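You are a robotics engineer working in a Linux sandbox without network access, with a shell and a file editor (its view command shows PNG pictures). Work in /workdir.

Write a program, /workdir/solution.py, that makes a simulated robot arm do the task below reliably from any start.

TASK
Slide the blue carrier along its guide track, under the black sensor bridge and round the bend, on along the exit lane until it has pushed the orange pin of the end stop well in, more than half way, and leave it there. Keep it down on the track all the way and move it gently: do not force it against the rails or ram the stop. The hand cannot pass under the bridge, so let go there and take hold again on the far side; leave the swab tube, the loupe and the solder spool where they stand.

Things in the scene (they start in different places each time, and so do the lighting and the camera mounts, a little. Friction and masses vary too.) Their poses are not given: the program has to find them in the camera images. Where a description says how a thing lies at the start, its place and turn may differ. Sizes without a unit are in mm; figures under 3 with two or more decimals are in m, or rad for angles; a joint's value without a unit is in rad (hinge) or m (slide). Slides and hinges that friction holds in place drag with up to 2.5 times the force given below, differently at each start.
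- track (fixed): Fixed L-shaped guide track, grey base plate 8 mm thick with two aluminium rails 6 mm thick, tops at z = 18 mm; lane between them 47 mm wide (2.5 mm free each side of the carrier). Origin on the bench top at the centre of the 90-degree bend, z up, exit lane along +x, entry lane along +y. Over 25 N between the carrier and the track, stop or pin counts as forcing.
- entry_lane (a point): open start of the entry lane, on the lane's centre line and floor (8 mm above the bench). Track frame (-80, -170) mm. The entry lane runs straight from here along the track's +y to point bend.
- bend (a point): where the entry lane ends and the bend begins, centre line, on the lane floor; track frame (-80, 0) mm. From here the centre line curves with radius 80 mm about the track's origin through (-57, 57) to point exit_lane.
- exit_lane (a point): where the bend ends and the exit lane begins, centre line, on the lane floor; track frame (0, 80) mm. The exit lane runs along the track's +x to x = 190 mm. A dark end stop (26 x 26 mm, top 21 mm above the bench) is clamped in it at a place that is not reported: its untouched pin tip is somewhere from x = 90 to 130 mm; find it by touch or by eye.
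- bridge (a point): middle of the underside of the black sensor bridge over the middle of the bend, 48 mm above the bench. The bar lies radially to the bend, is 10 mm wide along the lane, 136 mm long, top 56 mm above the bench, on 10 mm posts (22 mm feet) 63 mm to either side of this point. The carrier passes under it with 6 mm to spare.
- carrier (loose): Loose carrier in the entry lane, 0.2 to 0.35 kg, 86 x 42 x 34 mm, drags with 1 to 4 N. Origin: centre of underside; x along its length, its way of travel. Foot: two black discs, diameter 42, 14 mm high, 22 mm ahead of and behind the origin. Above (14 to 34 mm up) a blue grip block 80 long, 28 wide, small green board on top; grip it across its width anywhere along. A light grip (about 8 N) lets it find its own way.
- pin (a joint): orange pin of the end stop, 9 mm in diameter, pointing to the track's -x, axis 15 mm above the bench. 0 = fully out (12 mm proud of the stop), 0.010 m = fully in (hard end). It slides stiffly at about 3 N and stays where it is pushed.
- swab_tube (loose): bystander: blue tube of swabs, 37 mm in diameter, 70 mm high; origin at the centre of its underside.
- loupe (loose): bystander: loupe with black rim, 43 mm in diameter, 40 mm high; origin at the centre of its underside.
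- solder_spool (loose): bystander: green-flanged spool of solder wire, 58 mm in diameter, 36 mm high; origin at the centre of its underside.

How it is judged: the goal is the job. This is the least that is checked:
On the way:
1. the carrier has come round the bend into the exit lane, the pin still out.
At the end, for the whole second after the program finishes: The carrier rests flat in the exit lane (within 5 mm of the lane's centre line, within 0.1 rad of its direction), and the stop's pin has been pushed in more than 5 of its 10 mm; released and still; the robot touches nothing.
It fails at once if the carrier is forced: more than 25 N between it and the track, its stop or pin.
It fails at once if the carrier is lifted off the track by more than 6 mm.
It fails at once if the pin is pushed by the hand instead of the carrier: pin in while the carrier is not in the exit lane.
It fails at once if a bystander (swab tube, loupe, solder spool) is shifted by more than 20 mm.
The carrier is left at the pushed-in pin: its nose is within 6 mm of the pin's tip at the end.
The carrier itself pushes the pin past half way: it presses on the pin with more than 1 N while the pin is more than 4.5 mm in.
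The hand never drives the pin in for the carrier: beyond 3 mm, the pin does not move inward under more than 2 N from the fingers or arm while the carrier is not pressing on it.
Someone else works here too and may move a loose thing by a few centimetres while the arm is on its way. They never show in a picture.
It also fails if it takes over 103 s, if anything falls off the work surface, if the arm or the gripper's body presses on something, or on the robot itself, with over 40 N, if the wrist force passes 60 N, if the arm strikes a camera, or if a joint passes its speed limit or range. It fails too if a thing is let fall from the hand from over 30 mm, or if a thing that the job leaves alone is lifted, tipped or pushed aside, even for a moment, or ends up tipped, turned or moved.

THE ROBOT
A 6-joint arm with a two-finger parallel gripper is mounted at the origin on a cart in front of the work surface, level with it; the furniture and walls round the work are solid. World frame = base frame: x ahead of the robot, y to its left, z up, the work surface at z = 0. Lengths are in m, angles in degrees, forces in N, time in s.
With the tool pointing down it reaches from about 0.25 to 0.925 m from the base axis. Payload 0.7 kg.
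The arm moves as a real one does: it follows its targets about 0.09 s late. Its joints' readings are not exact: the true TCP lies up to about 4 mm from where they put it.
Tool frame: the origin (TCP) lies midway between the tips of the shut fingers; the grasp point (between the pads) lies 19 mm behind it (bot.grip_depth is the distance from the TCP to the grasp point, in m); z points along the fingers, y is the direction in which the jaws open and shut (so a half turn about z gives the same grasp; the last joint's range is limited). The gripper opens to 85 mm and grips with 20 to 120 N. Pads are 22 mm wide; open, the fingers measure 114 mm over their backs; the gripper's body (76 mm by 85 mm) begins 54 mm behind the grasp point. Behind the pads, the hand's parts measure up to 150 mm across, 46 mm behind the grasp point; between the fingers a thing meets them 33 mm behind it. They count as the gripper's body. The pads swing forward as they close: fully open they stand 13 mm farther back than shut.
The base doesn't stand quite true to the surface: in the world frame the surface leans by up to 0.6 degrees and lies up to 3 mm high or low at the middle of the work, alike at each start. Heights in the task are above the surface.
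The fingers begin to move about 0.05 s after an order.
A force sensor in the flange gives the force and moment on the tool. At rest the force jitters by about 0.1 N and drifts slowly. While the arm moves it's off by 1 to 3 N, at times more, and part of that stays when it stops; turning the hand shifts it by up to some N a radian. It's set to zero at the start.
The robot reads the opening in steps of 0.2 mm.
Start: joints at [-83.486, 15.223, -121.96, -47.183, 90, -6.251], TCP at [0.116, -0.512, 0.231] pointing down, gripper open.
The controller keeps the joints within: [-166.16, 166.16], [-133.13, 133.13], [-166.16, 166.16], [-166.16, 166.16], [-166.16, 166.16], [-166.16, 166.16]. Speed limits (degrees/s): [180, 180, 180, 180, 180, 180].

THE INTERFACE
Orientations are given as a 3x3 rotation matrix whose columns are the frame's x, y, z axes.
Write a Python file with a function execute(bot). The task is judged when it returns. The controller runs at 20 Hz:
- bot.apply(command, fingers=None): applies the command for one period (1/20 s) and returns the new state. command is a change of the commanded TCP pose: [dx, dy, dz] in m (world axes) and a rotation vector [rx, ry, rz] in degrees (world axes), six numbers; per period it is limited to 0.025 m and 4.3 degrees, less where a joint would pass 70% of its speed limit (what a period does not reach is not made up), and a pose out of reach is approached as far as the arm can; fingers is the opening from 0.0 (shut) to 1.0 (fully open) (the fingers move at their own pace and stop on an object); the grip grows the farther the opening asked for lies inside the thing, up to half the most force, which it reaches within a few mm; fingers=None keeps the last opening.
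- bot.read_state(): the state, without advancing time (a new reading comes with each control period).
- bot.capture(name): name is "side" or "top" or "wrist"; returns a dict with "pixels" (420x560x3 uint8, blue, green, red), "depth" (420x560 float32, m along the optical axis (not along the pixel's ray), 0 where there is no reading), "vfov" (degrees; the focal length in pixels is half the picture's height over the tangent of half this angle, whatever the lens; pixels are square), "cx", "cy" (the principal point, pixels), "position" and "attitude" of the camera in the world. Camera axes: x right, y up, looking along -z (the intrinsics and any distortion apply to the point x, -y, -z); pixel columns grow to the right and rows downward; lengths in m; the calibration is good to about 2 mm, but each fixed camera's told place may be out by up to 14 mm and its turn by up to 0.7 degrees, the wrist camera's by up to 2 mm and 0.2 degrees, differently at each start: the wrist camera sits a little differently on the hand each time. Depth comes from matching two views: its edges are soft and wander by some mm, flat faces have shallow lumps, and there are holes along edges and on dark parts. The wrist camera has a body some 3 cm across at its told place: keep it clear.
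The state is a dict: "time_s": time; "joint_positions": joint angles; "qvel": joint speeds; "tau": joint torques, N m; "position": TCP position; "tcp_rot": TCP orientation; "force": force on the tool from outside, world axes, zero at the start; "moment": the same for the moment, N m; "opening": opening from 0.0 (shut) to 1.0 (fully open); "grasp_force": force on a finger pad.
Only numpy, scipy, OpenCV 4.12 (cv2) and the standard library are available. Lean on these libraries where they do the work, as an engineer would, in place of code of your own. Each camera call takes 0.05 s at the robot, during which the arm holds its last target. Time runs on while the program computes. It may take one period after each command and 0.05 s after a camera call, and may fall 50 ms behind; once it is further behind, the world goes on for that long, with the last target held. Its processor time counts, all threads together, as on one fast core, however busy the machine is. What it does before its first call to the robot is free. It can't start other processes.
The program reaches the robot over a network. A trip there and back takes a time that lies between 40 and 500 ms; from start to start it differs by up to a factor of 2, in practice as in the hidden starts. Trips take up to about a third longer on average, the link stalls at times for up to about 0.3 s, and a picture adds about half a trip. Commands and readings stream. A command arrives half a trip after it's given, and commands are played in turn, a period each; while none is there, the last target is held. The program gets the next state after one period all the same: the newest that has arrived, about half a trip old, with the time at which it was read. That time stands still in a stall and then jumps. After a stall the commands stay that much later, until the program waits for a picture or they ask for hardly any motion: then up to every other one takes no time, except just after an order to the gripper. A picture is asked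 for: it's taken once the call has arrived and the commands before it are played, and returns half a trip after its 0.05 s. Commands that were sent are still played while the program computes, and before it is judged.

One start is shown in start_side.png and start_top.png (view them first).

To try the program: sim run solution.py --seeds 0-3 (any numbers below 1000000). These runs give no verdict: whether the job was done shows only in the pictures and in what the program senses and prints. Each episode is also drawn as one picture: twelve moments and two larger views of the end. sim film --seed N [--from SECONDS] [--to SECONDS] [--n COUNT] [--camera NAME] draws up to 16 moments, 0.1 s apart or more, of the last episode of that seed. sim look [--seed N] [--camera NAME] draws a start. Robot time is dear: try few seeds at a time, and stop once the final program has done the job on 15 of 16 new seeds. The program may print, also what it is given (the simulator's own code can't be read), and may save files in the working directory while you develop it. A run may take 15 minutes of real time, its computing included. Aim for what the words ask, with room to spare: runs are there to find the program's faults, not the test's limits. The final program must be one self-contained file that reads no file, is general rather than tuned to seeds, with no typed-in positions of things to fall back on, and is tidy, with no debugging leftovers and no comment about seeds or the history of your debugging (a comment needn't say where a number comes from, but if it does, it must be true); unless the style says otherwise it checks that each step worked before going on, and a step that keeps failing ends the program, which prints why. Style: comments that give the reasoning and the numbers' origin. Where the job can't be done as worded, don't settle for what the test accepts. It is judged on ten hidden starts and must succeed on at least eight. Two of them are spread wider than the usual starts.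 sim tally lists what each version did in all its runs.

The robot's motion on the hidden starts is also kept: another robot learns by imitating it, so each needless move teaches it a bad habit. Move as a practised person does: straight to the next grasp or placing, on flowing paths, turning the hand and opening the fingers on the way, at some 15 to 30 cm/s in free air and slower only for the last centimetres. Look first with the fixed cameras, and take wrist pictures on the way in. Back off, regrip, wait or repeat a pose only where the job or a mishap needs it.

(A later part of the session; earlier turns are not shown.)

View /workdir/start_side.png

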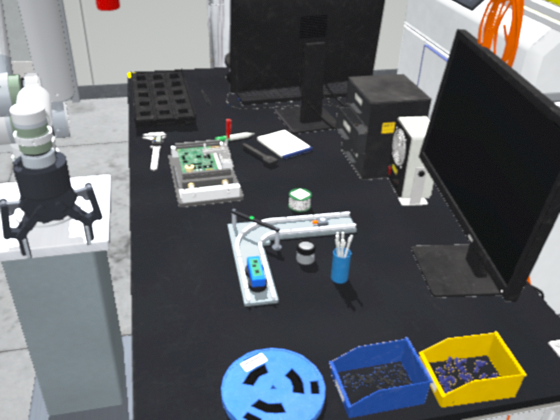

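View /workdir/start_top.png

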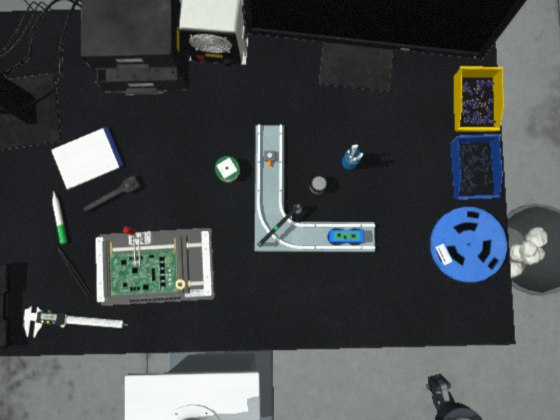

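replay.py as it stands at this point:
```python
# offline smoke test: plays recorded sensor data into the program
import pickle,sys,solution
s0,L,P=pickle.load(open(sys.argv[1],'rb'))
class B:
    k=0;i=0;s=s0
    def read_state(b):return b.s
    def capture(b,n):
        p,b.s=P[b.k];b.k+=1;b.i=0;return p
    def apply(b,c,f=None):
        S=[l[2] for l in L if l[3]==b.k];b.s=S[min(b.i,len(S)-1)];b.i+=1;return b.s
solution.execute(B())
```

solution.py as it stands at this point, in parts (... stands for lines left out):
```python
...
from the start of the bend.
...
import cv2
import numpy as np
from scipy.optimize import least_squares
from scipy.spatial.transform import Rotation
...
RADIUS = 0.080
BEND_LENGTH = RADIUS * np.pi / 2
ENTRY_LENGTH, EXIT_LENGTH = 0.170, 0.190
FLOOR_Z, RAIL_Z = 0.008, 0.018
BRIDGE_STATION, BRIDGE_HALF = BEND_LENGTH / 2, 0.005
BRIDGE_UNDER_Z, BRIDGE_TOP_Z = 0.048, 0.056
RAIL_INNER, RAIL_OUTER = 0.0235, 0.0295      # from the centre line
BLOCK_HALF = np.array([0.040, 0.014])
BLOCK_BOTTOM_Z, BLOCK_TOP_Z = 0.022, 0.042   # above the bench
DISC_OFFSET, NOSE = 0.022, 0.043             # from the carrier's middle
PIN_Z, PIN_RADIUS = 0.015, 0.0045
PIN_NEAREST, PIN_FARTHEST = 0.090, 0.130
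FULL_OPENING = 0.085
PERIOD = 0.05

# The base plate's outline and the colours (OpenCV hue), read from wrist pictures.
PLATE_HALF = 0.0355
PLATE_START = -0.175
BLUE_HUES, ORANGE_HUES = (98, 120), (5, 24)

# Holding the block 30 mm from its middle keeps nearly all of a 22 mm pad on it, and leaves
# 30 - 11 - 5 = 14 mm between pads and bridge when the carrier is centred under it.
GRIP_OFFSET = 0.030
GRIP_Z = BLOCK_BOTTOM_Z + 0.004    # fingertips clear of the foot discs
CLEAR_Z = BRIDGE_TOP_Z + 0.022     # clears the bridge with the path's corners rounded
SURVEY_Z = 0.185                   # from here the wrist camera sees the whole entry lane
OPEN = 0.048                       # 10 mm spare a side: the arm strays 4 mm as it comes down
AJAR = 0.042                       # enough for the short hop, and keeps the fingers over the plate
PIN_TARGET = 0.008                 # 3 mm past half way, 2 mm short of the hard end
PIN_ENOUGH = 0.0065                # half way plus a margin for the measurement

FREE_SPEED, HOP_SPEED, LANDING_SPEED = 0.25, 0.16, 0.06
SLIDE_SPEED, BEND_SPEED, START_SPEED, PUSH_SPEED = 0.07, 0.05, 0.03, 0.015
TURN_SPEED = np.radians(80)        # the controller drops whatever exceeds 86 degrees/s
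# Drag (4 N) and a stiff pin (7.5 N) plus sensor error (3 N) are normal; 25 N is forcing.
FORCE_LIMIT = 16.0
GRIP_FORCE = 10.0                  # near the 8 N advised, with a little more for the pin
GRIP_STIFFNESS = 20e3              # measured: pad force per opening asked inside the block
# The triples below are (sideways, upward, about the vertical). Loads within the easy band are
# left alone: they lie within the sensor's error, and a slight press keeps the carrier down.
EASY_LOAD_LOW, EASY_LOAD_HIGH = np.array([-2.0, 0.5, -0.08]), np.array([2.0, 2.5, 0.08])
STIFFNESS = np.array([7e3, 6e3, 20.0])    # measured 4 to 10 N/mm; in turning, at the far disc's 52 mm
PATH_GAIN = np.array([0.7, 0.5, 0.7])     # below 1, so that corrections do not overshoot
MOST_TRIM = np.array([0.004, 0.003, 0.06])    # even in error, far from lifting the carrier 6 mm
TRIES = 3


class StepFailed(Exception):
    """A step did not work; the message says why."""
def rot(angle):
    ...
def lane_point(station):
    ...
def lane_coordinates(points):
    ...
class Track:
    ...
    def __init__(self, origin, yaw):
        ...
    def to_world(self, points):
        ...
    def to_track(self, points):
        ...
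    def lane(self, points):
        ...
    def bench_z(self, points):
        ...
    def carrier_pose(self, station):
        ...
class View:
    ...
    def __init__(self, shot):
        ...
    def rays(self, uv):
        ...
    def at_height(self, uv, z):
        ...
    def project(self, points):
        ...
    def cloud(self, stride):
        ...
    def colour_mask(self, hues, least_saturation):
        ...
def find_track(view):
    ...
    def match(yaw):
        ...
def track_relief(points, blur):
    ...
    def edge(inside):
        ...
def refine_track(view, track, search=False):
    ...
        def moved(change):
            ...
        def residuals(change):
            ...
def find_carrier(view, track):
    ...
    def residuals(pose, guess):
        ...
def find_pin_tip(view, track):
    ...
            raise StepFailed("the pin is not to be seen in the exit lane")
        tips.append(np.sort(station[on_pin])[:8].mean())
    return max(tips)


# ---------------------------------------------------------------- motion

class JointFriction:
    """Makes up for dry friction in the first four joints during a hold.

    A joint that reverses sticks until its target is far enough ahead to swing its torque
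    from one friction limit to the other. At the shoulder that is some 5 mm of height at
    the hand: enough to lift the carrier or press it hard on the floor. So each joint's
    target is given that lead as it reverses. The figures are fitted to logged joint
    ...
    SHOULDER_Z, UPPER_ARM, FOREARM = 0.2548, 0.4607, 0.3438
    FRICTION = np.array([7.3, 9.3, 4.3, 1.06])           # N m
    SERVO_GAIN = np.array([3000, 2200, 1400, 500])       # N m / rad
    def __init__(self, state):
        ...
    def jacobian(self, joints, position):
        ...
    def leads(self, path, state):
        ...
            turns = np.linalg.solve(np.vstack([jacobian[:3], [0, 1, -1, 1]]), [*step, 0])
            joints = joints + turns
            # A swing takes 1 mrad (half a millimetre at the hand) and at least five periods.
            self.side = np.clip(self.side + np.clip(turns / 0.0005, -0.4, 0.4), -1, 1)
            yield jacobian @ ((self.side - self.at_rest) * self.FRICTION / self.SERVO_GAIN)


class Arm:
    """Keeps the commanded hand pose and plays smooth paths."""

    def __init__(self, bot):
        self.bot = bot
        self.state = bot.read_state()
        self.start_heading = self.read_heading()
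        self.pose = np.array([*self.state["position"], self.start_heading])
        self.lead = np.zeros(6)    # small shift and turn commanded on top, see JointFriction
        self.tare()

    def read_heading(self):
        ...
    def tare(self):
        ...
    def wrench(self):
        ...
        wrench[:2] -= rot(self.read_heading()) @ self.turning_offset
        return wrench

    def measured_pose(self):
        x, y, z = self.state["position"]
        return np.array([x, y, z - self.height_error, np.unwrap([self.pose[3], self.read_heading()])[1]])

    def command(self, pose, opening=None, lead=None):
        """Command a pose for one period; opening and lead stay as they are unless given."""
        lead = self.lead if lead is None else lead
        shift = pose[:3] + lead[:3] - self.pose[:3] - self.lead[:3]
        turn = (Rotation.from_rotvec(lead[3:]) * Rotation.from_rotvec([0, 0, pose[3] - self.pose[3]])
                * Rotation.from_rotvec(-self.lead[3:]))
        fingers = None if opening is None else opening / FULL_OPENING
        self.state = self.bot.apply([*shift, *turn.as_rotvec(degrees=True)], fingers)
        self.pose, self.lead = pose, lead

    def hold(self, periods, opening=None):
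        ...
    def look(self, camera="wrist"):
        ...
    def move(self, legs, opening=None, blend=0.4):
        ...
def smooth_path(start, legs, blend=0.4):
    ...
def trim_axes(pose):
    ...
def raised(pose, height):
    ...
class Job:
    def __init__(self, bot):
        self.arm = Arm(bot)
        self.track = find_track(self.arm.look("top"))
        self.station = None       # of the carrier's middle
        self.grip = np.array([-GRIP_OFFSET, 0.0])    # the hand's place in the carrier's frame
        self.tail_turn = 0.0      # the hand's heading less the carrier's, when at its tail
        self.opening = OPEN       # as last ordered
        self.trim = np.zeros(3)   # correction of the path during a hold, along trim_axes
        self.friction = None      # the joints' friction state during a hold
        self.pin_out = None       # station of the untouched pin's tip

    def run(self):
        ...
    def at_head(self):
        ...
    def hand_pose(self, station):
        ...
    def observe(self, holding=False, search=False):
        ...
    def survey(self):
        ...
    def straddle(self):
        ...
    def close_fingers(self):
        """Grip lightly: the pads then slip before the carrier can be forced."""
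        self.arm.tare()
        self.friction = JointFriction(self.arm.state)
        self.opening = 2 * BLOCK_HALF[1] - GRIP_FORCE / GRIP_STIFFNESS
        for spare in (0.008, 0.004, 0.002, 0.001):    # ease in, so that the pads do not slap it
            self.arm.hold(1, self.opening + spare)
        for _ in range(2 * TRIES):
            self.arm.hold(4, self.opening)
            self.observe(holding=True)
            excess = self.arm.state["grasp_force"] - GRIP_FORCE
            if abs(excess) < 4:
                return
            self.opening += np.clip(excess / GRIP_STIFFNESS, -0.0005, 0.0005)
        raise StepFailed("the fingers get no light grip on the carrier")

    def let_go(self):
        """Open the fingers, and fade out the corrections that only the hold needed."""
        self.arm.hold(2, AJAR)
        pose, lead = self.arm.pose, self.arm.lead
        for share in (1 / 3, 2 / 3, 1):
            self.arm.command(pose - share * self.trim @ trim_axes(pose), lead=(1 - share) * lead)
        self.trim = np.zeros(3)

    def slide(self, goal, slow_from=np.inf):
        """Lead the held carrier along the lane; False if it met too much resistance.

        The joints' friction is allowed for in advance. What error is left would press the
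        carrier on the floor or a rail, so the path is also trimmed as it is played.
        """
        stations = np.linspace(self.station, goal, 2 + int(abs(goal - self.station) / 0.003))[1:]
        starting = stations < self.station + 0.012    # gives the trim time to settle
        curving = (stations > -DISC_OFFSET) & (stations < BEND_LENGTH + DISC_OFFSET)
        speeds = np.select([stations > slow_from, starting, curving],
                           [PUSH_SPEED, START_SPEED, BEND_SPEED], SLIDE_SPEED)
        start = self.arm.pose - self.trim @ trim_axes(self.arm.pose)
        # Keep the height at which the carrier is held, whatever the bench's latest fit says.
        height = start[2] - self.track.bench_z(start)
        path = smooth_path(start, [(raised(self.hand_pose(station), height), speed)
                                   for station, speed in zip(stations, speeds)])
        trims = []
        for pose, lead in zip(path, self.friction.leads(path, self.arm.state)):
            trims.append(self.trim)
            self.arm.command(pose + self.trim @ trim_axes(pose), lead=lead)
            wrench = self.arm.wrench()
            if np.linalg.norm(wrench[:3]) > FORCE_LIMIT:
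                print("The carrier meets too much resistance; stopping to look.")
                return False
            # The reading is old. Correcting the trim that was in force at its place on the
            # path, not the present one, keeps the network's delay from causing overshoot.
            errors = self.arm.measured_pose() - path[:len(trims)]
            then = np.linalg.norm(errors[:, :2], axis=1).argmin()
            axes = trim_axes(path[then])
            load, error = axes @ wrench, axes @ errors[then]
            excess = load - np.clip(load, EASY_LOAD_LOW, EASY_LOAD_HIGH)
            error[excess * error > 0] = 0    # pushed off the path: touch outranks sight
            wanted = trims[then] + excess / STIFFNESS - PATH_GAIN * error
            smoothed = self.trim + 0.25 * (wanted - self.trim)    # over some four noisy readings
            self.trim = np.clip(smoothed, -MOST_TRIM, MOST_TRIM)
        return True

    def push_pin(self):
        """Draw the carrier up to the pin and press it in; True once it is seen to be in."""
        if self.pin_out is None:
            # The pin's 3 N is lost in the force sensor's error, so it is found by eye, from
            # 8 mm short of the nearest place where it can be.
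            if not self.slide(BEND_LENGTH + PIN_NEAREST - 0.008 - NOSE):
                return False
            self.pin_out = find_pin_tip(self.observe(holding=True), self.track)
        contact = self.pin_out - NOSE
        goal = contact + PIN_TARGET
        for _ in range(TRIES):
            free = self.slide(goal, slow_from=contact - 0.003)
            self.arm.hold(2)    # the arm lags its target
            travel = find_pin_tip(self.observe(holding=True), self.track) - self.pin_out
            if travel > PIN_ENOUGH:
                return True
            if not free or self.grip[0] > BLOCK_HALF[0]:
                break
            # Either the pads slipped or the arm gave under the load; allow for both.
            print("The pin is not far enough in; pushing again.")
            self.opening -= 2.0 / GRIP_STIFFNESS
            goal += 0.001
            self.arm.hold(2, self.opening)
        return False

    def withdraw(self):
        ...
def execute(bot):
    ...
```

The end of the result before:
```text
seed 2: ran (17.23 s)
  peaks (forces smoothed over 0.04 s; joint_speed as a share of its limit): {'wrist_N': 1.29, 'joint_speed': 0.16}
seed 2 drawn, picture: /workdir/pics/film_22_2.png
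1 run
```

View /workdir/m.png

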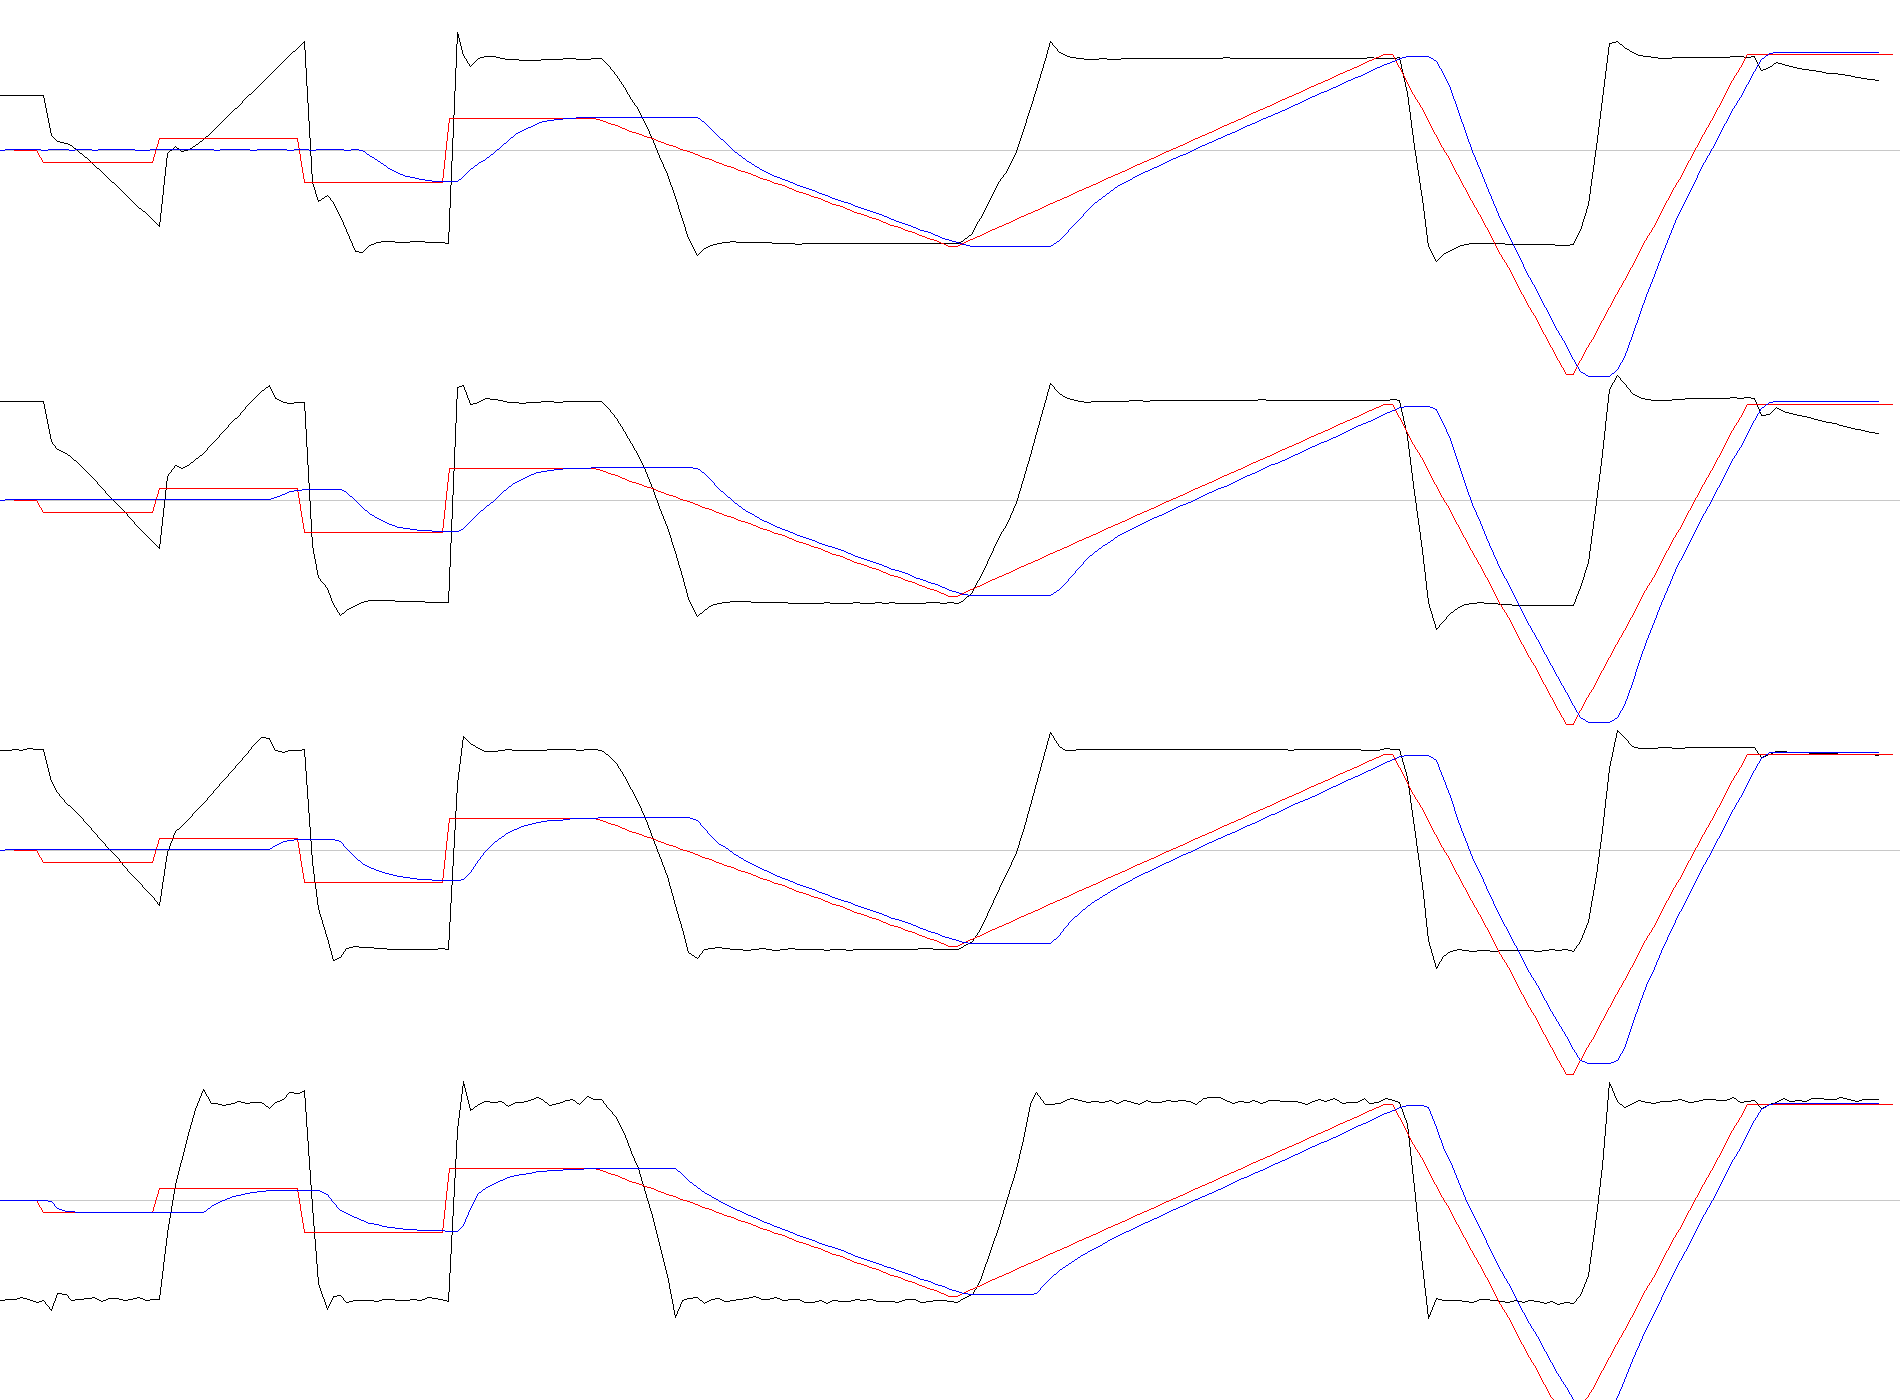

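```bash
cd /workdir; python3 - <<'E'
s=open('solution.py').read()
def rep(a,b):
    global s
    assert a in s,a
    s=s.replace(a,b)
a=s.index("class JointFriction:");b=s.index("class Arm:")
s=s[:a]+'''def jacobian(joints, position):
    """The hand's shift and turn (6 rows) per unit turn of each of the first four joints."""
    yaw, shoulder, elbow, _ = joints
    out, across, up = Rotation.from_euler("z", yaw).as_matrix().T
    links = [SHOULDER_Z * up, 0 * up,
             UPPER_ARM * (np.sin(shoulder) * out + np.cos(shoulder) * up),
             FOREARM * (np.sin(shoulder - elbow) * out + np.cos(shoulder - elbow) * up)]
    axes = np.array([up, across, -across, across])
    return np.hstack([np.cross(axes, position - np.cumsum(links, axis=0)), axes]).T


def friction_kicks(path, state):
    """Yield, for each pose of a path, a brief shift and turn that makes up for joint friction.

    A joint that reverses sticks until its torque has swung from one friction limit to the
    other, while the other joints move on. At the shoulder that is worth some millimetres of
    height: enough to lift the carrier or press it hard on the floor. So as a joint reverses,
    its target runs ahead until the servo's integrator has taken the swing over.
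    """
    joints = np.radians(state["joint_positions"][:4])
    at_elbow = HAND_MOMENT + FOREARM_MOMENT * np.sin(joints[1] - joints[2])
    gravity = np.array([0, -UPPER_ARM_MOMENT * np.sin(joints[1]) - at_elbow, at_elbow, -HAND_MOMENT])
    # Where each joint's torque stands between its friction limits, from -1 to 1.
    side = np.clip((state["tau"][:4] - gravity) / JOINT_FRICTION, -1, 1)
    for position, step in zip(path[:, :3], np.diff(path[:, :3], axis=0, append=path[-1:, :3])):
        matrix = jacobian(joints, position)
        # The fourth equation keeps the tool pointing down.
        turns = np.linalg.solve(np.vstack([matrix[:3], [0, 1, -1, 1]]), [*step, 0])
        joints = joints + turns
        # A swing is spread over 1 mrad (half a millimetre at the hand) and at least five periods.
        swing = np.clip(side + np.clip(turns / 0.0005, -0.4, 0.4), -1, 1) - side
        side = side + swing
        yield matrix @ (swing * FRICTION_LEAD)


'''+s[b:]
rep("see JointFriction","see friction_kicks")
rep('''opening=None, lead=None):
        """Command a pose for one period; opening and lead stay as they are unless given."""
        lead = self.lead if lead is None else lead
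''','''opening=None, kick=0.0):
        """Command a pose for one period; the opening stays as it is unless given."""
        lead = self.lead * np.exp(-PERIOD / SERVO_TIME) + kick
''')
rep("for pose, lead in zip(path, self.friction.leads(path, self.arm.state))","for pose, kick in zip(path, friction_kicks(path, self.arm.state))");rep("lead=lead","kick=kick")
rep("        self.friction = JointFriction(self.arm.state)\n","");rep("        self.friction = None      # the joints' friction state during a hold\n","")
a=s.index("    def let_go");b=s.index("    def slide(")
s=s[:a]+'''    def let_go(self):
        self.arm.hold(4, AJAR)    # the fingers start 0.05 s late and then need 0.12 s
        self.trim = np.zeros(3)

'''+s[b:]
rep("# Holding the block 30","""# The arm's first four joints, fitted to logged angles, torques and small step responses.
SHOULDER_Z, UPPER_ARM, FOREARM = 0.2548, 0.4607, 0.3438
UPPER_ARM_MOMENT, FOREARM_MOMENT, HAND_MOMENT = 28.5, 9.7, 2.5    # of gravity, link level, N m
JOINT_FRICTION = np.array([6.8, 9.3, 4.3, 1.06])                  # N m
FRICTION_LEAD = np.array([4.7, 4.4, 4.2, 1.6]) * 1e-3             # the servo error that gives it
SERVO_TIME = 0.2                                                  # of the servos' integrators

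# Holding the block 30""")
rep("7e3, 6e3","8e3, 10e3");rep("[0.7, 0.5, 0.7]","[0.5, 0.3, 0.5]")
rep("PIN_TARGET = 0.008                 # 3 mm past half way, 2 mm short of the hard end","PIN_TARGET = 0.0085                # short of the hard end; the arm gives up to 1.5 mm of this")
open('solution.py','w').write(s)
E
python3 replay.py data/r_375237.pkl && { cat solution.py harness.py > dev.py; sim run dev.py --seeds 2-5 > out.txt; grep -v '^    t[0-9]\|drawn' out.txt; }
```

```text
Done: the carrier rests at the pin, which is 6.6 mm in.
seed 2: ran (18.73 s, 0.06 s of it while the program computed)
  peaks (forces smoothed over 0.04 s; joint_speed as a share of its limit): {'wrist_N': 11.51, 'joint_speed': 0.31}
  printed:
       slide Fmin [-0.9 -1.5 -0.5] mean [2.6 0.1 1.7] max [4.7 2.3 4.7] dz -0.1 0.0 trim [-0.5  0.2  1.4]
       slide Fmin [ 0.  -1.6 -0.9] mean [ 1.2 -0.2  0.8] max [2.  1.2 2.4] dz -0.2 0.1 trim [ 0.7 -0.1  1.9]
       slide Fmin [ 1.1 -1.   0.4] mean [ 4.7 -0.3  3.3] max [9.9 0.4 8.2] dz -0.1 0.0 trim [0.3 0.7 0.2]
    Done: the carrier rests at the pin, which is 8.0 mm in.
    data/r_375237.pkl
seed 3: ran (19.68 s, 0.23 s of it while the program computed)
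  peaks (forces smoothed over 0.04 s; joint_speed as a share of its limit): {'wrist_N': 13.18, 'joint_speed': 0.33}
  printed:
       slide Fmin [-0.9 -0.8 -1.4] mean [2.3 0.5 2.8] max [4.1 3.1 5.6] dz -0.0 0.2 trim [-0.2  0.6 -3.9]
       slide Fmin [-0.5 -1.2 -4.4] mean [ 1.6 -0.   1.9] max [ 4.   1.  10.3] dz -0.1 1.8 trim [ 0.8 -0.3  2.3]
       slide Fmin [ 0.9 -0.9 -1.3] mean [3.4 0.2 4.5] max [ 9.3  0.7 11.9] dz -0.1 0.0 trim [0.3 0.6 0.3]
    Done: the carrier rests at the pin, which is 7.9 mm in.
    data/r_389575.pkl
seed 4: ran (19.13 s, 0.06 s of it while the program computed)
  peaks (forces smoothed over 0.04 s; joint_speed as a share of its limit): {'wrist_N': 12.41, 'joint_speed': 0.34}
  printed:
       slide Fmin [-1.1 -1.4 -2.9] mean [ 2.  -0.   2.3] max [4.1 1.7 6.7] dz 0.0 0.3 trim [-0.2  0.3  1. ]
       slide Fmin [ 0.1 -1.8 -4.6] mean [ 1.8 -0.3  0.8] max [3.9 1.  5.9] dz -0.1 0.8 trim [ 0.9 -0.8  1.3]
       slide Fmin [ 1.9 -0.8  2.7] mean [4.9 0.4 5.3] max [9.7 1.6 9.9] dz -0.1 0.0 trim [0.4 0.6 0.2]
    Done: the carrier rests at the pin, which is 8.6 mm in.
    data/r_385907.pkl
seed 5: ran (19.32 s, 0.33 s of it while the program computed)
  peaks (forces smoothed over 0.04 s; joint_speed as a share of its limit): {'wrist_N': 9.25, 'joint_speed': 0.32}
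  printed:
       slide Fmin [-0.6 -1.2 -0. ] mean [1.3 0.2 1.9] max [2.7 1.7 4.2] dz -0.1 0.0 trim [-0.2  0.2  6.8]
       slide Fmin [ 0.  -1.4 -2.9] mean [ 1.2 -0.3  0.3] max [2.5 1.3 4.5] dz -0.1 0.2 trim [ 1.  -0.4  2. ]
       slide Fmin [ 1.3 -0.9  2. ] mean [ 4.2 -0.1  4.7] max [7.7 1.  8.2] dz -0.0 0.0 trim [ 0.4  0.4 -0.1]
    Done: the carrier rests at the pin, which is 8.7 mm in.
    data/r_362749.pkl
4 run
```

```bash
cd /workdir; python3 - <<'E'
s=open('solution.py').read()
def rep(a,b):
    global s
    assert a in s,a
    s=s.replace(a,b)
rep("def slide(self, goal, slow_from=np.inf)","def slide(self, goal, contact=np.inf)")
rep("[stations > slow_from, starting","[stations > contact - 0.003, starting")
rep("slow_from=contact - 0.003","contact")
rep('''        The joints' friction is allowed for in advance. What error is left would press the
        carrier on the floor or a rail, so the path is also trimmed as it is played.
''','''        `contact` is the station at which it will touch the pin. The joints' friction is allowed
        for in advance. What error is left would press the carrier on the floor or a rail, so
        the path is also trimmed as it is played.
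''')
rep('''        path = smooth_path(start, [(raised(self.hand_pose(station), height), speed)
                                   for station, speed in zip(stations, speeds)])
''','''        # The pin's resistance bends the wrist, which dips the hand by about half a millimetre.
        heights = height + 0.0005 * np.clip((stations - contact) / 0.001, 0, 1)
        path = smooth_path(start, [(raised(self.hand_pose(station), z), speed)
                                   for station, z, speed in zip(stations, heights, speeds)])
''')
rep("# gives the trim time to settle","# joints reverse here, so go gently")
rep("/ 0.003))[1:]","/ 0.001))[1:]")
open('solution.py','w').write(s)
E
sed -n '1,75p;285,600p' solution.py; python3 replay.py data/r_375237.pkl && { sed 's/< -161:/< -100:/' solution.py | cat - harness.py > dev.py; sim run dev.py --seeds 38; }
```

```text
"""Slide the carrier along its track, under the bridge, and push the end stop's pin in.

The top camera finds the track roughly; the wrist camera, which shares the arm's own
position error, measures track, carrier and pin to about a millimetre. The hand pushes the
carrier by its tail until its middle is under the bridge, hops over the bridge, and draws
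it on by its head. A picture halts the arm, so most are taken where it halts anyway.

Units are m, rad, N and s. A hand pose is (x, y, z, heading of the tool's x axis), with
the tool pointing down. A "station" is a distance along the lane's centre line, counted
from the start of the bend.
"""
import cv2
import numpy as np
from scipy.optimize import least_squares
from scipy.spatial.transform import Rotation

# Geometry from the task's description.
RADIUS = 0.080
BEND_LENGTH = RADIUS * np.pi / 2
ENTRY_LENGTH, EXIT_LENGTH = 0.170, 0.190
FLOOR_Z, RAIL_Z = 0.008, 0.018
BRIDGE_STATION, BRIDGE_HALF = BEND_LENGTH / 2, 0.005
BRIDGE_UNDER_Z, BRIDGE_TOP_Z = 0.048, 0.056
RAIL_INNER, RAIL_OUTER = 0.0235, 0.0295      # from the centre line
BLOCK_HALF = np.array([0.040, 0.014])
BLOCK_BOTTOM_Z, BLOCK_TOP_Z = 0.022, 0.042   # above the bench
DISC_OFFSET, NOSE = 0.022, 0.043             # from the carrier's middle
PIN_Z, PIN_RADIUS = 0.015, 0.0045
PIN_NEAREST, PIN_FARTHEST = 0.090, 0.130
FULL_OPENING = 0.085
PERIOD = 0.05

# The base plate's outline and the colours (OpenCV hue), read from wrist pictures.
PLATE_HALF = 0.0355
PLATE_START = -0.175
BLUE_HUES, ORANGE_HUES = (98, 120), (5, 24)

# The arm's first four joints, fitted to logged angles, torques and small step responses.
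SHOULDER_Z, UPPER_ARM, FOREARM = 0.2548, 0.4607, 0.3438
UPPER_ARM_MOMENT, FOREARM_MOMENT, HAND_MOMENT = 28.5, 9.7, 2.5    # of gravity, link level, N m
JOINT_FRICTION = np.array([6.8, 9.3, 4.3, 1.06])                  # N m
FRICTION_LEAD = np.array([4.7, 4.4, 4.2, 1.6]) * 1e-3             # the servo error that gives it
SERVO_TIME = 0.2                                                  # of the servos' integrators

# Holding the block 30 mm from its middle keeps nearly all of a 22 mm pad on it, and leaves
# 30 - 11 - 5 = 14 mm between pads and bridge when the carrier is centred under it.
GRIP_OFFSET = 0.030
GRIP_Z = BLOCK_BOTTOM_Z + 0.004    # fingertips clear of the foot discs
CLEAR_Z = BRIDGE_TOP_Z + 0.022     # clears the bridge with the path's corners rounded
SURVEY_Z = 0.185                   # from here the wrist camera sees the whole entry lane
OPEN = 0.048                       # 10 mm spare a side: the arm strays 4 mm as it comes down
AJAR = 0.042                       # enough for the short hop, and keeps the fingers over the plate
PIN_TARGET = 0.0085                # short of the hard end; the arm gives up to 1.5 mm of this
PIN_ENOUGH = 0.0065                # half way plus a margin for the measurement

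FREE_SPEED, HOP_SPEED, LANDING_SPEED = 0.25, 0.16, 0.06
SLIDE_SPEED, BEND_SPEED, START_SPEED, PUSH_SPEED = 0.07, 0.05, 0.03, 0.015
TURN_SPEED = np.radians(80)        # the controller drops whatever exceeds 86 degrees/s
# Drag (4 N) and a stiff pin (7.5 N) plus sensor error (3 N) are normal; 25 N is forcing.
FORCE_LIMIT = 16.0
GRIP_FORCE = 10.0                  # near the 8 N advised, with a little more for the pin
GRIP_STIFFNESS = 20e3              # measured: pad force per opening asked inside the block
# The triples below are (sideways, upward, about the vertical). Loads within the easy band are
# left alone: they lie within the sensor's error, and a slight press keeps the carrier down.
EASY_LOAD_LOW, EASY_LOAD_HIGH = np.array([-2.0, 0.5, -0.08]), np.array([2.0, 2.5, 0.08])
STIFFNESS = np.array([8e3, 10e3, 20.0])    # measured 4 to 10 N/mm; in turning, at the far disc's 52 mm
PATH_GAIN = np.array([0.5, 0.3, 0.5])     # below 1, so that corrections do not overshoot
MOST_TRIM = np.array([0.004, 0.003, 0.06])    # even in error, far from lifting the carrier 6 mm
TRIES = 3


class StepFailed(Exception):
    """A step did not work; the message says why."""


        outside = (np.abs((levels - pose[:2]) @ rot(pose[2])) - BLOCK_HALF).max(axis=2).min(axis=0)
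        # The fingers and the green board cut into the blue, so outline points more than
        # two pixels inside the block tell nothing; blue outside the block always counts.
        return np.r_[np.where(outside > 0, outside, 0.0007 * np.tanh(outside / 0.0007)),
                     (pose - guess) * [0.3, 0.3, 0.1]]

    # Either end may be hidden, so fit from each and keep the better.
    stations = track.lane(levels)[0]
    guesses = [track.carrier_pose(stations.min(axis=0).max() - BLOCK_HALF[0]),
               track.carrier_pose(stations.max(axis=0).min() + BLOCK_HALF[0])]
    fits = [least_squares(residuals, guess, args=(guess,), x_scale=[0.002, 0.002, 0.03],
                          ftol=1e-3, max_nfev=15) for guess in guesses]
    fit = min(fits, key=lambda each: each.cost)
    if np.percentile(fit.fun, 95) > 0.002:
        raise StepFailed("the blue thing in the lane does not match the carrier's shape")
    return fit.x


def find_pin_tip(view, track):
    """Station of the orange pin's tip."""
    v, u = np.nonzero(view.colour_mask(ORANGE_HUES, 110))
    uv, axis_z = np.c_[u, v], track.bench_z(view.position) + PIN_Z
    tips = []
    # The outline ends at the tip's upper rim seen from beyond it, and at its lower rim seen
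    # from before it; the wrong rim always gives the smaller station.
    for z in (axis_z + PIN_RADIUS, axis_z - PIN_RADIUS):
        station, offset = track.lane(view.at_height(uv, z))
        x = station - BEND_LENGTH
        on_pin = (np.abs(offset) < 2 * PIN_RADIUS) & (x > PIN_NEAREST - 0.01) & (x < PIN_FARTHEST + 0.02)
        if on_pin.sum() < 20:
            raise StepFailed("the pin is not to be seen in the exit lane")
        tips.append(np.sort(station[on_pin])[:8].mean())
    return max(tips)


# ---------------------------------------------------------------- motion

def jacobian(joints, position):
    """The hand's shift and turn (6 rows) per unit turn of each of the first four joints."""
    yaw, shoulder, elbow, _ = joints
    out, across, up = Rotation.from_euler("z", yaw).as_matrix().T
    links = [SHOULDER_Z * up, 0 * up,
             UPPER_ARM * (np.sin(shoulder) * out + np.cos(shoulder) * up),
             FOREARM * (np.sin(shoulder - elbow) * out + np.cos(shoulder - elbow) * up)]
    axes = np.array([up, across, -across, across])
    return np.hstack([np.cross(axes, position - np.cumsum(links, axis=0)), axes]).T


def friction_kicks(path, state):
    """Yield, for each pose of a path, a brief shift and turn that makes up for joint friction.

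    A joint that reverses sticks until its torque has swung from one friction limit to the
    other, while the other joints move on. At the shoulder that is worth some millimetres of
    height: enough to lift the carrier or press it hard on the floor. So as a joint reverses,
    its target runs ahead until the servo's integrator has taken the swing over.
    """
    joints = np.radians(state["joint_positions"][:4])
    at_elbow = HAND_MOMENT + FOREARM_MOMENT * np.sin(joints[1] - joints[2])
    gravity = np.array([0, -UPPER_ARM_MOMENT * np.sin(joints[1]) - at_elbow, at_elbow, -HAND_MOMENT])
    # Where each joint's torque stands between its friction limits, from -1 to 1.
    side = np.clip((state["tau"][:4] - gravity) / JOINT_FRICTION, -1, 1)
    for position, step in zip(path[:, :3], np.diff(path[:, :3], axis=0, append=path[-1:, :3])):
        matrix = jacobian(joints, position)
        # The fourth equation keeps the tool pointing down.
        turns = np.linalg.solve(np.vstack([matrix[:3], [0, 1, -1, 1]]), [*step, 0])
        joints = joints + turns
        # A swing is spread over 1 mrad (half a millimetre at the hand) and at least five periods.
        swing = np.clip(side + np.clip(turns / 0.0005, -0.4, 0.4), -1, 1) - side
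        side = side + swing
        yield matrix @ (swing * FRICTION_LEAD)


class Arm:
    """Keeps the commanded hand pose and plays smooth paths."""

    def __init__(self, bot):
        self.bot = bot
        self.state = bot.read_state()
        self.start_heading = self.read_heading()
        self.pose = np.array([*self.state["position"], self.start_heading])
        self.lead = np.zeros(6)    # small shift and turn commanded on top, see friction_kicks
        self.tare()

    def read_heading(self):
        x_axis = np.array(self.state["tcp_rot"])[:, 0]
        return np.arctan2(x_axis[1], x_axis[0])

    def tare(self):
        """Note what the sensors read with the hand free and at rest."""
        self.height_error = self.state["position"][2] - self.pose[2]
        # Most of the force read is an offset that turns with the hand and was zeroed at the
        # start heading. The damping term keeps the estimate small if the hand has hardly turned.
        swing = rot(self.pose[3]) - rot(self.start_heading)
        self.turning_offset = np.linalg.solve(swing.T @ swing + 0.3 * np.eye(2),
                                              swing.T @ self.state["force"][:2])
        self.rest_wrench = np.zeros(4)
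        self.rest_wrench = self.wrench()

    def wrench(self):
        """Outside force on the hand, and moment about the vertical."""
        wrench = np.array([*self.state["force"], self.state["moment"][2]]) - self.rest_wrench
        wrench[:2] -= rot(self.read_heading()) @ self.turning_offset
        return wrench

    def measured_pose(self):
        x, y, z = self.state["position"]
        return np.array([x, y, z - self.height_error, np.unwrap([self.pose[3], self.read_heading()])[1]])

    def command(self, pose, opening=None, kick=0.0):
        """Command a pose for one period; the opening stays as it is unless given."""
        lead = self.lead * np.exp(-PERIOD / SERVO_TIME) + kick
        shift = pose[:3] + lead[:3] - self.pose[:3] - self.lead[:3]
        turn = (Rotation.from_rotvec(lead[3:]) * Rotation.from_rotvec([0, 0, pose[3] - self.pose[3]])
                * Rotation.from_rotvec(-self.lead[3:]))
        fingers = None if opening is None else opening / FULL_OPENING
        self.state = self.bot.apply([*shift, *turn.as_rotvec(degrees=True)], fingers)
        self.pose, self.lead = pose, lead

    def hold(self, periods, opening=None):
        for _ in range(periods):
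            self.command(self.pose, opening)

    def look(self, camera="wrist"):
        """Take a picture; all commands have been played by then, so the state is current."""
        view = View(self.bot.capture(camera))
        self.state = self.bot.read_state()
        return view

    def move(self, legs, opening=None, blend=0.4):
        for pose in smooth_path(self.pose, legs, blend):
            self.command(pose, opening)


def smooth_path(start, legs, blend=0.4):
    """One pose per period along legs of (pose, speed).

    Averaging over `blend` seconds eases the start and stop and rounds the corners.
    """
    poses = np.array([start] + [pose for pose, _ in legs])
    steps = np.diff(poses, axis=0)
    spans = np.maximum(np.linalg.norm(steps[:, :3], axis=1) / [speed for _, speed in legs],
                       np.abs(steps[:, 3]) / TURN_SPEED)
    times = np.r_[0, np.cumsum(spans)] / PERIOD
    window = np.hanning(round(blend / PERIOD) + 2)[1:-1]
    ticks = np.arange(2 - len(window), np.ceil(times[-1]) + len(window))
    return np.column_stack([np.convolve(np.interp(ticks, times, axis), window / window.sum(), "valid")
                            for axis in poses.T])


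def trim_axes(pose):
    """Unit changes of a pose: sideways, upward, about the vertical."""
    return np.array([[*rot(pose[3])[:, 1], 0, 0], [0, 0, 1, 0], [0, 0, 0, 1]])


def raised(pose, height):
    """A gripping pose, lifted so that the fingertips are this high above the bench."""
    return pose + [0, 0, height - GRIP_Z, 0]


# ---------------------------------------------------------------- the job

class Job:
    def __init__(self, bot):
        self.arm = Arm(bot)
        self.track = find_track(self.arm.look("top"))
        self.station = None       # of the carrier's middle
        self.grip = np.array([-GRIP_OFFSET, 0.0])    # the hand's place in the carrier's frame
        self.tail_turn = 0.0      # the hand's heading less the carrier's, when at its tail
        self.opening = OPEN       # as last ordered
        self.trim = np.zeros(3)   # correction of the path during a hold, along trim_axes
        self.pin_out = None       # station of the untouched pin's tip

    def run(self):
        self.survey()
        # Two holds do the job, one at each end; further ones make up for a slip or a jam.
        for _ in range(2 + TRIES):
            self.straddle()
            self.close_fingers()
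            if self.at_head():
                done = self.push_pin()
            else:
                self.slide(BRIDGE_STATION + 0.0015)    # under load the arm stops that short
                done = False
            self.let_go()
            if done:
                self.withdraw()
                return
            self.observe()
        raise StepFailed("the carrier keeps jamming or slipping from the fingers")

    def at_head(self):
        return self.grip[0] > 0

    def hand_pose(self, station):
        """Where the hand is when it holds the carrier, centred in the lane, at a station."""
        carrier = self.track.carrier_pose(station)
        place = carrier[:2] + rot(carrier[2]) @ self.grip
        heading = carrier[2] + (0.0 if self.at_head() else self.tail_turn)
        return np.array([*place, self.track.bench_z(place) + GRIP_Z, heading])

    def observe(self, holding=False, search=False):
        """Update track and carrier from a wrist picture, and the grip too if holding."""
        view = self.arm.look()
        refine_track(view, self.track, search)
        carrier = find_carrier(view, self.track)
        self.station = float(self.track.lane(carrier)[0])
        if holding:
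            # Lane and grip are measured by the same camera, so its mounting error cancels.
            self.grip = (self.arm.state["position"][:2] - carrier[:2]) @ rot(carrier[2])
        return view

    def survey(self):
        """Fly in over the entry lane, turning the hand on the way, and look at it."""
        pose = self.hand_pose(-ENTRY_LENGTH / 2)
        # With the camera leading, the last joint stands at the first joint's angle (some 7
        # degrees less than the hand's bearing) minus the heading. If that is near its 166
        # degree limit, the tail is held with the camera trailing; the hand then looks from
        # farther along, to bring the camera over the lane.
        if np.degrees(np.arctan2(pose[1], pose[0]) - pose[3]) - 7 < -161:
            self.tail_turn = -np.pi
            pose = self.hand_pose(-0.04)
        self.arm.move([(raised(pose, SURVEY_Z), FREE_SPEED)], OPEN, blend=0.6)
        self.observe(search=True)

    def straddle(self):
        """Set the open fingers astride the carrier, and check that it is still there."""
        for _ in range(TRIES):
            aim = self.station
            # 5 mm short of centred, the head can still be taken with 9 mm to spare.
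            self.grip[0] = GRIP_OFFSET if aim > BRIDGE_STATION - 0.005 else -GRIP_OFFSET
            here, target = self.arm.pose, self.hand_pose(aim)
            above = raised(target, BLOCK_TOP_Z + 0.010)
            if here[2] > above[2]:
                legs = [(above, FREE_SPEED)]
            elif (self.track.lane(here)[0] > BRIDGE_STATION) != self.at_head():
                legs = [(pose, HOP_SPEED)
                        for pose in (raised(here, CLEAR_Z), raised(target, CLEAR_Z), above)]
            else:
                legs = []
            self.arm.move(legs + [(target, LANDING_SPEED)])
            self.observe()
            if abs(self.station - aim) < 0.004:    # a pad still has 17 mm on the block
                return
            print("The carrier has been moved; following it.")
        raise StepFailed("the carrier is never where the hand comes down")

    def close_fingers(self):
        """Grip lightly: the pads then slip before the carrier can be forced."""
        self.arm.tare()
        self.opening = 2 * BLOCK_HALF[1] - GRIP_FORCE / GRIP_STIFFNESS
        for spare in (0.008, 0.004, 0.002, 0.001):    # ease in, so that the pads do not slap it
            self.arm.hold(1, self.opening + spare)
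        for _ in range(2 * TRIES):
            self.arm.hold(4, self.opening)
            self.observe(holding=True)
            excess = self.arm.state["grasp_force"] - GRIP_FORCE
            if abs(excess) < 4:
                return
            self.opening += np.clip(excess / GRIP_STIFFNESS, -0.0005, 0.0005)
        raise StepFailed("the fingers get no light grip on the carrier")

    def let_go(self):
        self.arm.hold(4, AJAR)    # the fingers start 0.05 s late and then need 0.12 s
        self.trim = np.zeros(3)

    def slide(self, goal, contact=np.inf):
        """Lead the held carrier along the lane; False if it met too much resistance.

        `contact` is the station at which it will touch the pin. The joints' friction is allowed
        for in advance. What error is left would press the carrier on the floor or a rail, so
        the path is also trimmed as it is played.
        """
        stations = np.linspace(self.station, goal, 2 + int(abs(goal - self.station) / 0.001))[1:]
        starting = stations < self.station + 0.012    # joints reverse here, so go gently
        curving = (stations > -DISC_OFFSET) & (stations < BEND_LENGTH + DISC_OFFSET)
        speeds = np.select([stations > contact - 0.003, starting, curving],
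                           [PUSH_SPEED, START_SPEED, BEND_SPEED], SLIDE_SPEED)
        start = self.arm.pose - self.trim @ trim_axes(self.arm.pose)
        # Keep the height at which the carrier is held, whatever the bench's latest fit says.
        height = start[2] - self.track.bench_z(start)
        # The pin's resistance bends the wrist, which dips the hand by about half a millimetre.
        heights = height + 0.0005 * np.clip((stations - contact) / 0.001, 0, 1)
        path = smooth_path(start, [(raised(self.hand_pose(station), z), speed)
                                   for station, z, speed in zip(stations, heights, speeds)])
        trims = []
        for pose, kick in zip(path, friction_kicks(path, self.arm.state)):
            trims.append(self.trim)
            self.arm.command(pose + self.trim @ trim_axes(pose), kick=kick)
            wrench = self.arm.wrench()
            if np.linalg.norm(wrench[:3]) > FORCE_LIMIT:
                print("The carrier meets too much resistance; stopping to look.")
                return False
            # The reading is old. Correcting the trim that was in force at its place on the
            # path, not the present one, keeps the network's delay from causing overshoot.
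            errors = self.arm.measured_pose() - path[:len(trims)]
            then = np.linalg.norm(errors[:, :2], axis=1).argmin()
            axes = trim_axes(path[then])
            load, error = axes @ wrench, axes @ errors[then]
            excess = load - np.clip(load, EASY_LOAD_LOW, EASY_LOAD_HIGH)
            error[excess * error > 0] = 0    # pushed off the path: touch outranks sight
            wanted = trims[then] + excess / STIFFNESS - PATH_GAIN * error
            smoothed = self.trim + 0.25 * (wanted - self.trim)    # over some four noisy readings
            self.trim = np.clip(smoothed, -MOST_TRIM, MOST_TRIM)
        return True

    def push_pin(self):
        """Draw the carrier up to the pin and press it in; True once it is seen to be in."""
        if self.pin_out is None:
            # The pin's 3 N is lost in the force sensor's error, so it is found by eye, from
            # 8 mm short of the nearest place where it can be.
            if not self.slide(BEND_LENGTH + PIN_NEAREST - 0.008 - NOSE):
                return False
            self.pin_out = find_pin_tip(self.observe(holding=True), self.track)
        contact = self.pin_out - NOSE
        goal = contact + PIN_TARGET
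        for _ in range(TRIES):
Done: the carrier rests at the pin, which is 8.0 mm in.
seed 38: ran (21.53 s, 0.07 s of it while the program computed)
  peaks (forces smoothed over 0.04 s; joint_speed as a share of its limit): {'wrist_N': 6.09, 'joint_speed': 0.42}
  printed:
    t2.35 {'search': True} o [ 475.7 -329.1] yaw 6.94 st -115.3 grip [-30.   0.] bz -1.1 err [-0.2 -0.4  0.9] op 47.9 gf 0.0 cpu 0.15
    t4.17 {} o [ 475.9 -328.5] yaw 6.81 st -115.0 grip [-30.   0.] bz -0.9 err [ 0.1 -0.3  0.6] op 47.9 gf 0.0 cpu 0.06
    t4.83 {'holding': True} o [ 476.  -328.5] yaw 6.79 st -114.9 grip [-31.6   0.3] bz -0.9 err [ 0.1 -0.5  0.7] op 27.7 gf 8.5 cpu 0.05
       slide Fmin [-4.4 -2.5  0.2] mean [-2.3 -0.4  3.3] max [0.9 0.8 5.3] dz -0.0 0.1 trim [0.4 0.7 6.3]
    t9.16 {} o [ 477.3 -328.5] yaw 6.84 st 63.5 grip [-31.6   0.3] bz -0.1 err [-0.6  0.5 -0.1] op 42.0 gf 0.0 cpu 0.09
    t13.15 {} o [ 475.9 -333.7] yaw 6.21 st 61.8 grip [30.   0.3] bz 0.1 err [ 0.1 -0.6  0.6] op 42.0 gf 0.0 cpu 0.07
    t13.88 {'holding': True} o [ 476.3 -333.8] yaw 6.46 st 61.6 grip [36.2  1.8] bz 0.1 err [ 0.2 -0.1  0.6] op 27.7 gf 9.5 cpu 0.06
       slide Fmin [-0.3 -1.3 -2.3] mean [ 1.4 -0.1  0.9] max [3.1 1.2 3.1] dz -0.2 0.0 trim [-0.  -0.1 -0.4]
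    t16.77 {'holding': True} o [ 477. -333.] yaw 7.03 st 164.8 grip [36.1 -0.5] bz 0.1 err [ 0.1 -0.2  0.5] op 27.7 gf 9.5 cpu 0.06
       slide Fmin [ 0.8 -0.7 -1. ] mean [2.4 0.  1.2] max [6.8 1.3 2.9] dz -0.0 0.0 trim [0.2 0.1 0.1]
    t18.97 {'holding': True} o [ 477.1 -333.2] yaw 7.08 st 195.5 grip [36.1 -0.4] bz 0.1 err [-0.7 -0.2 -0.2] op 27.7 gf 9.2 cpu 0.05
    t20.16 {} o [ 477.2 -333.4] yaw 7.16 st 195.8 grip [36.1 -0.4] bz -0.1 err [0.3 0.4 0.7] op 42.0 gf 0.0 cpu 0.05
    Done: the carrier rests at the pin, which is 9.1 mm in.
    data/r_370734.pkl
seed 38 drawn, picture: /workdir/pics/film_27_38.png
1 run
```

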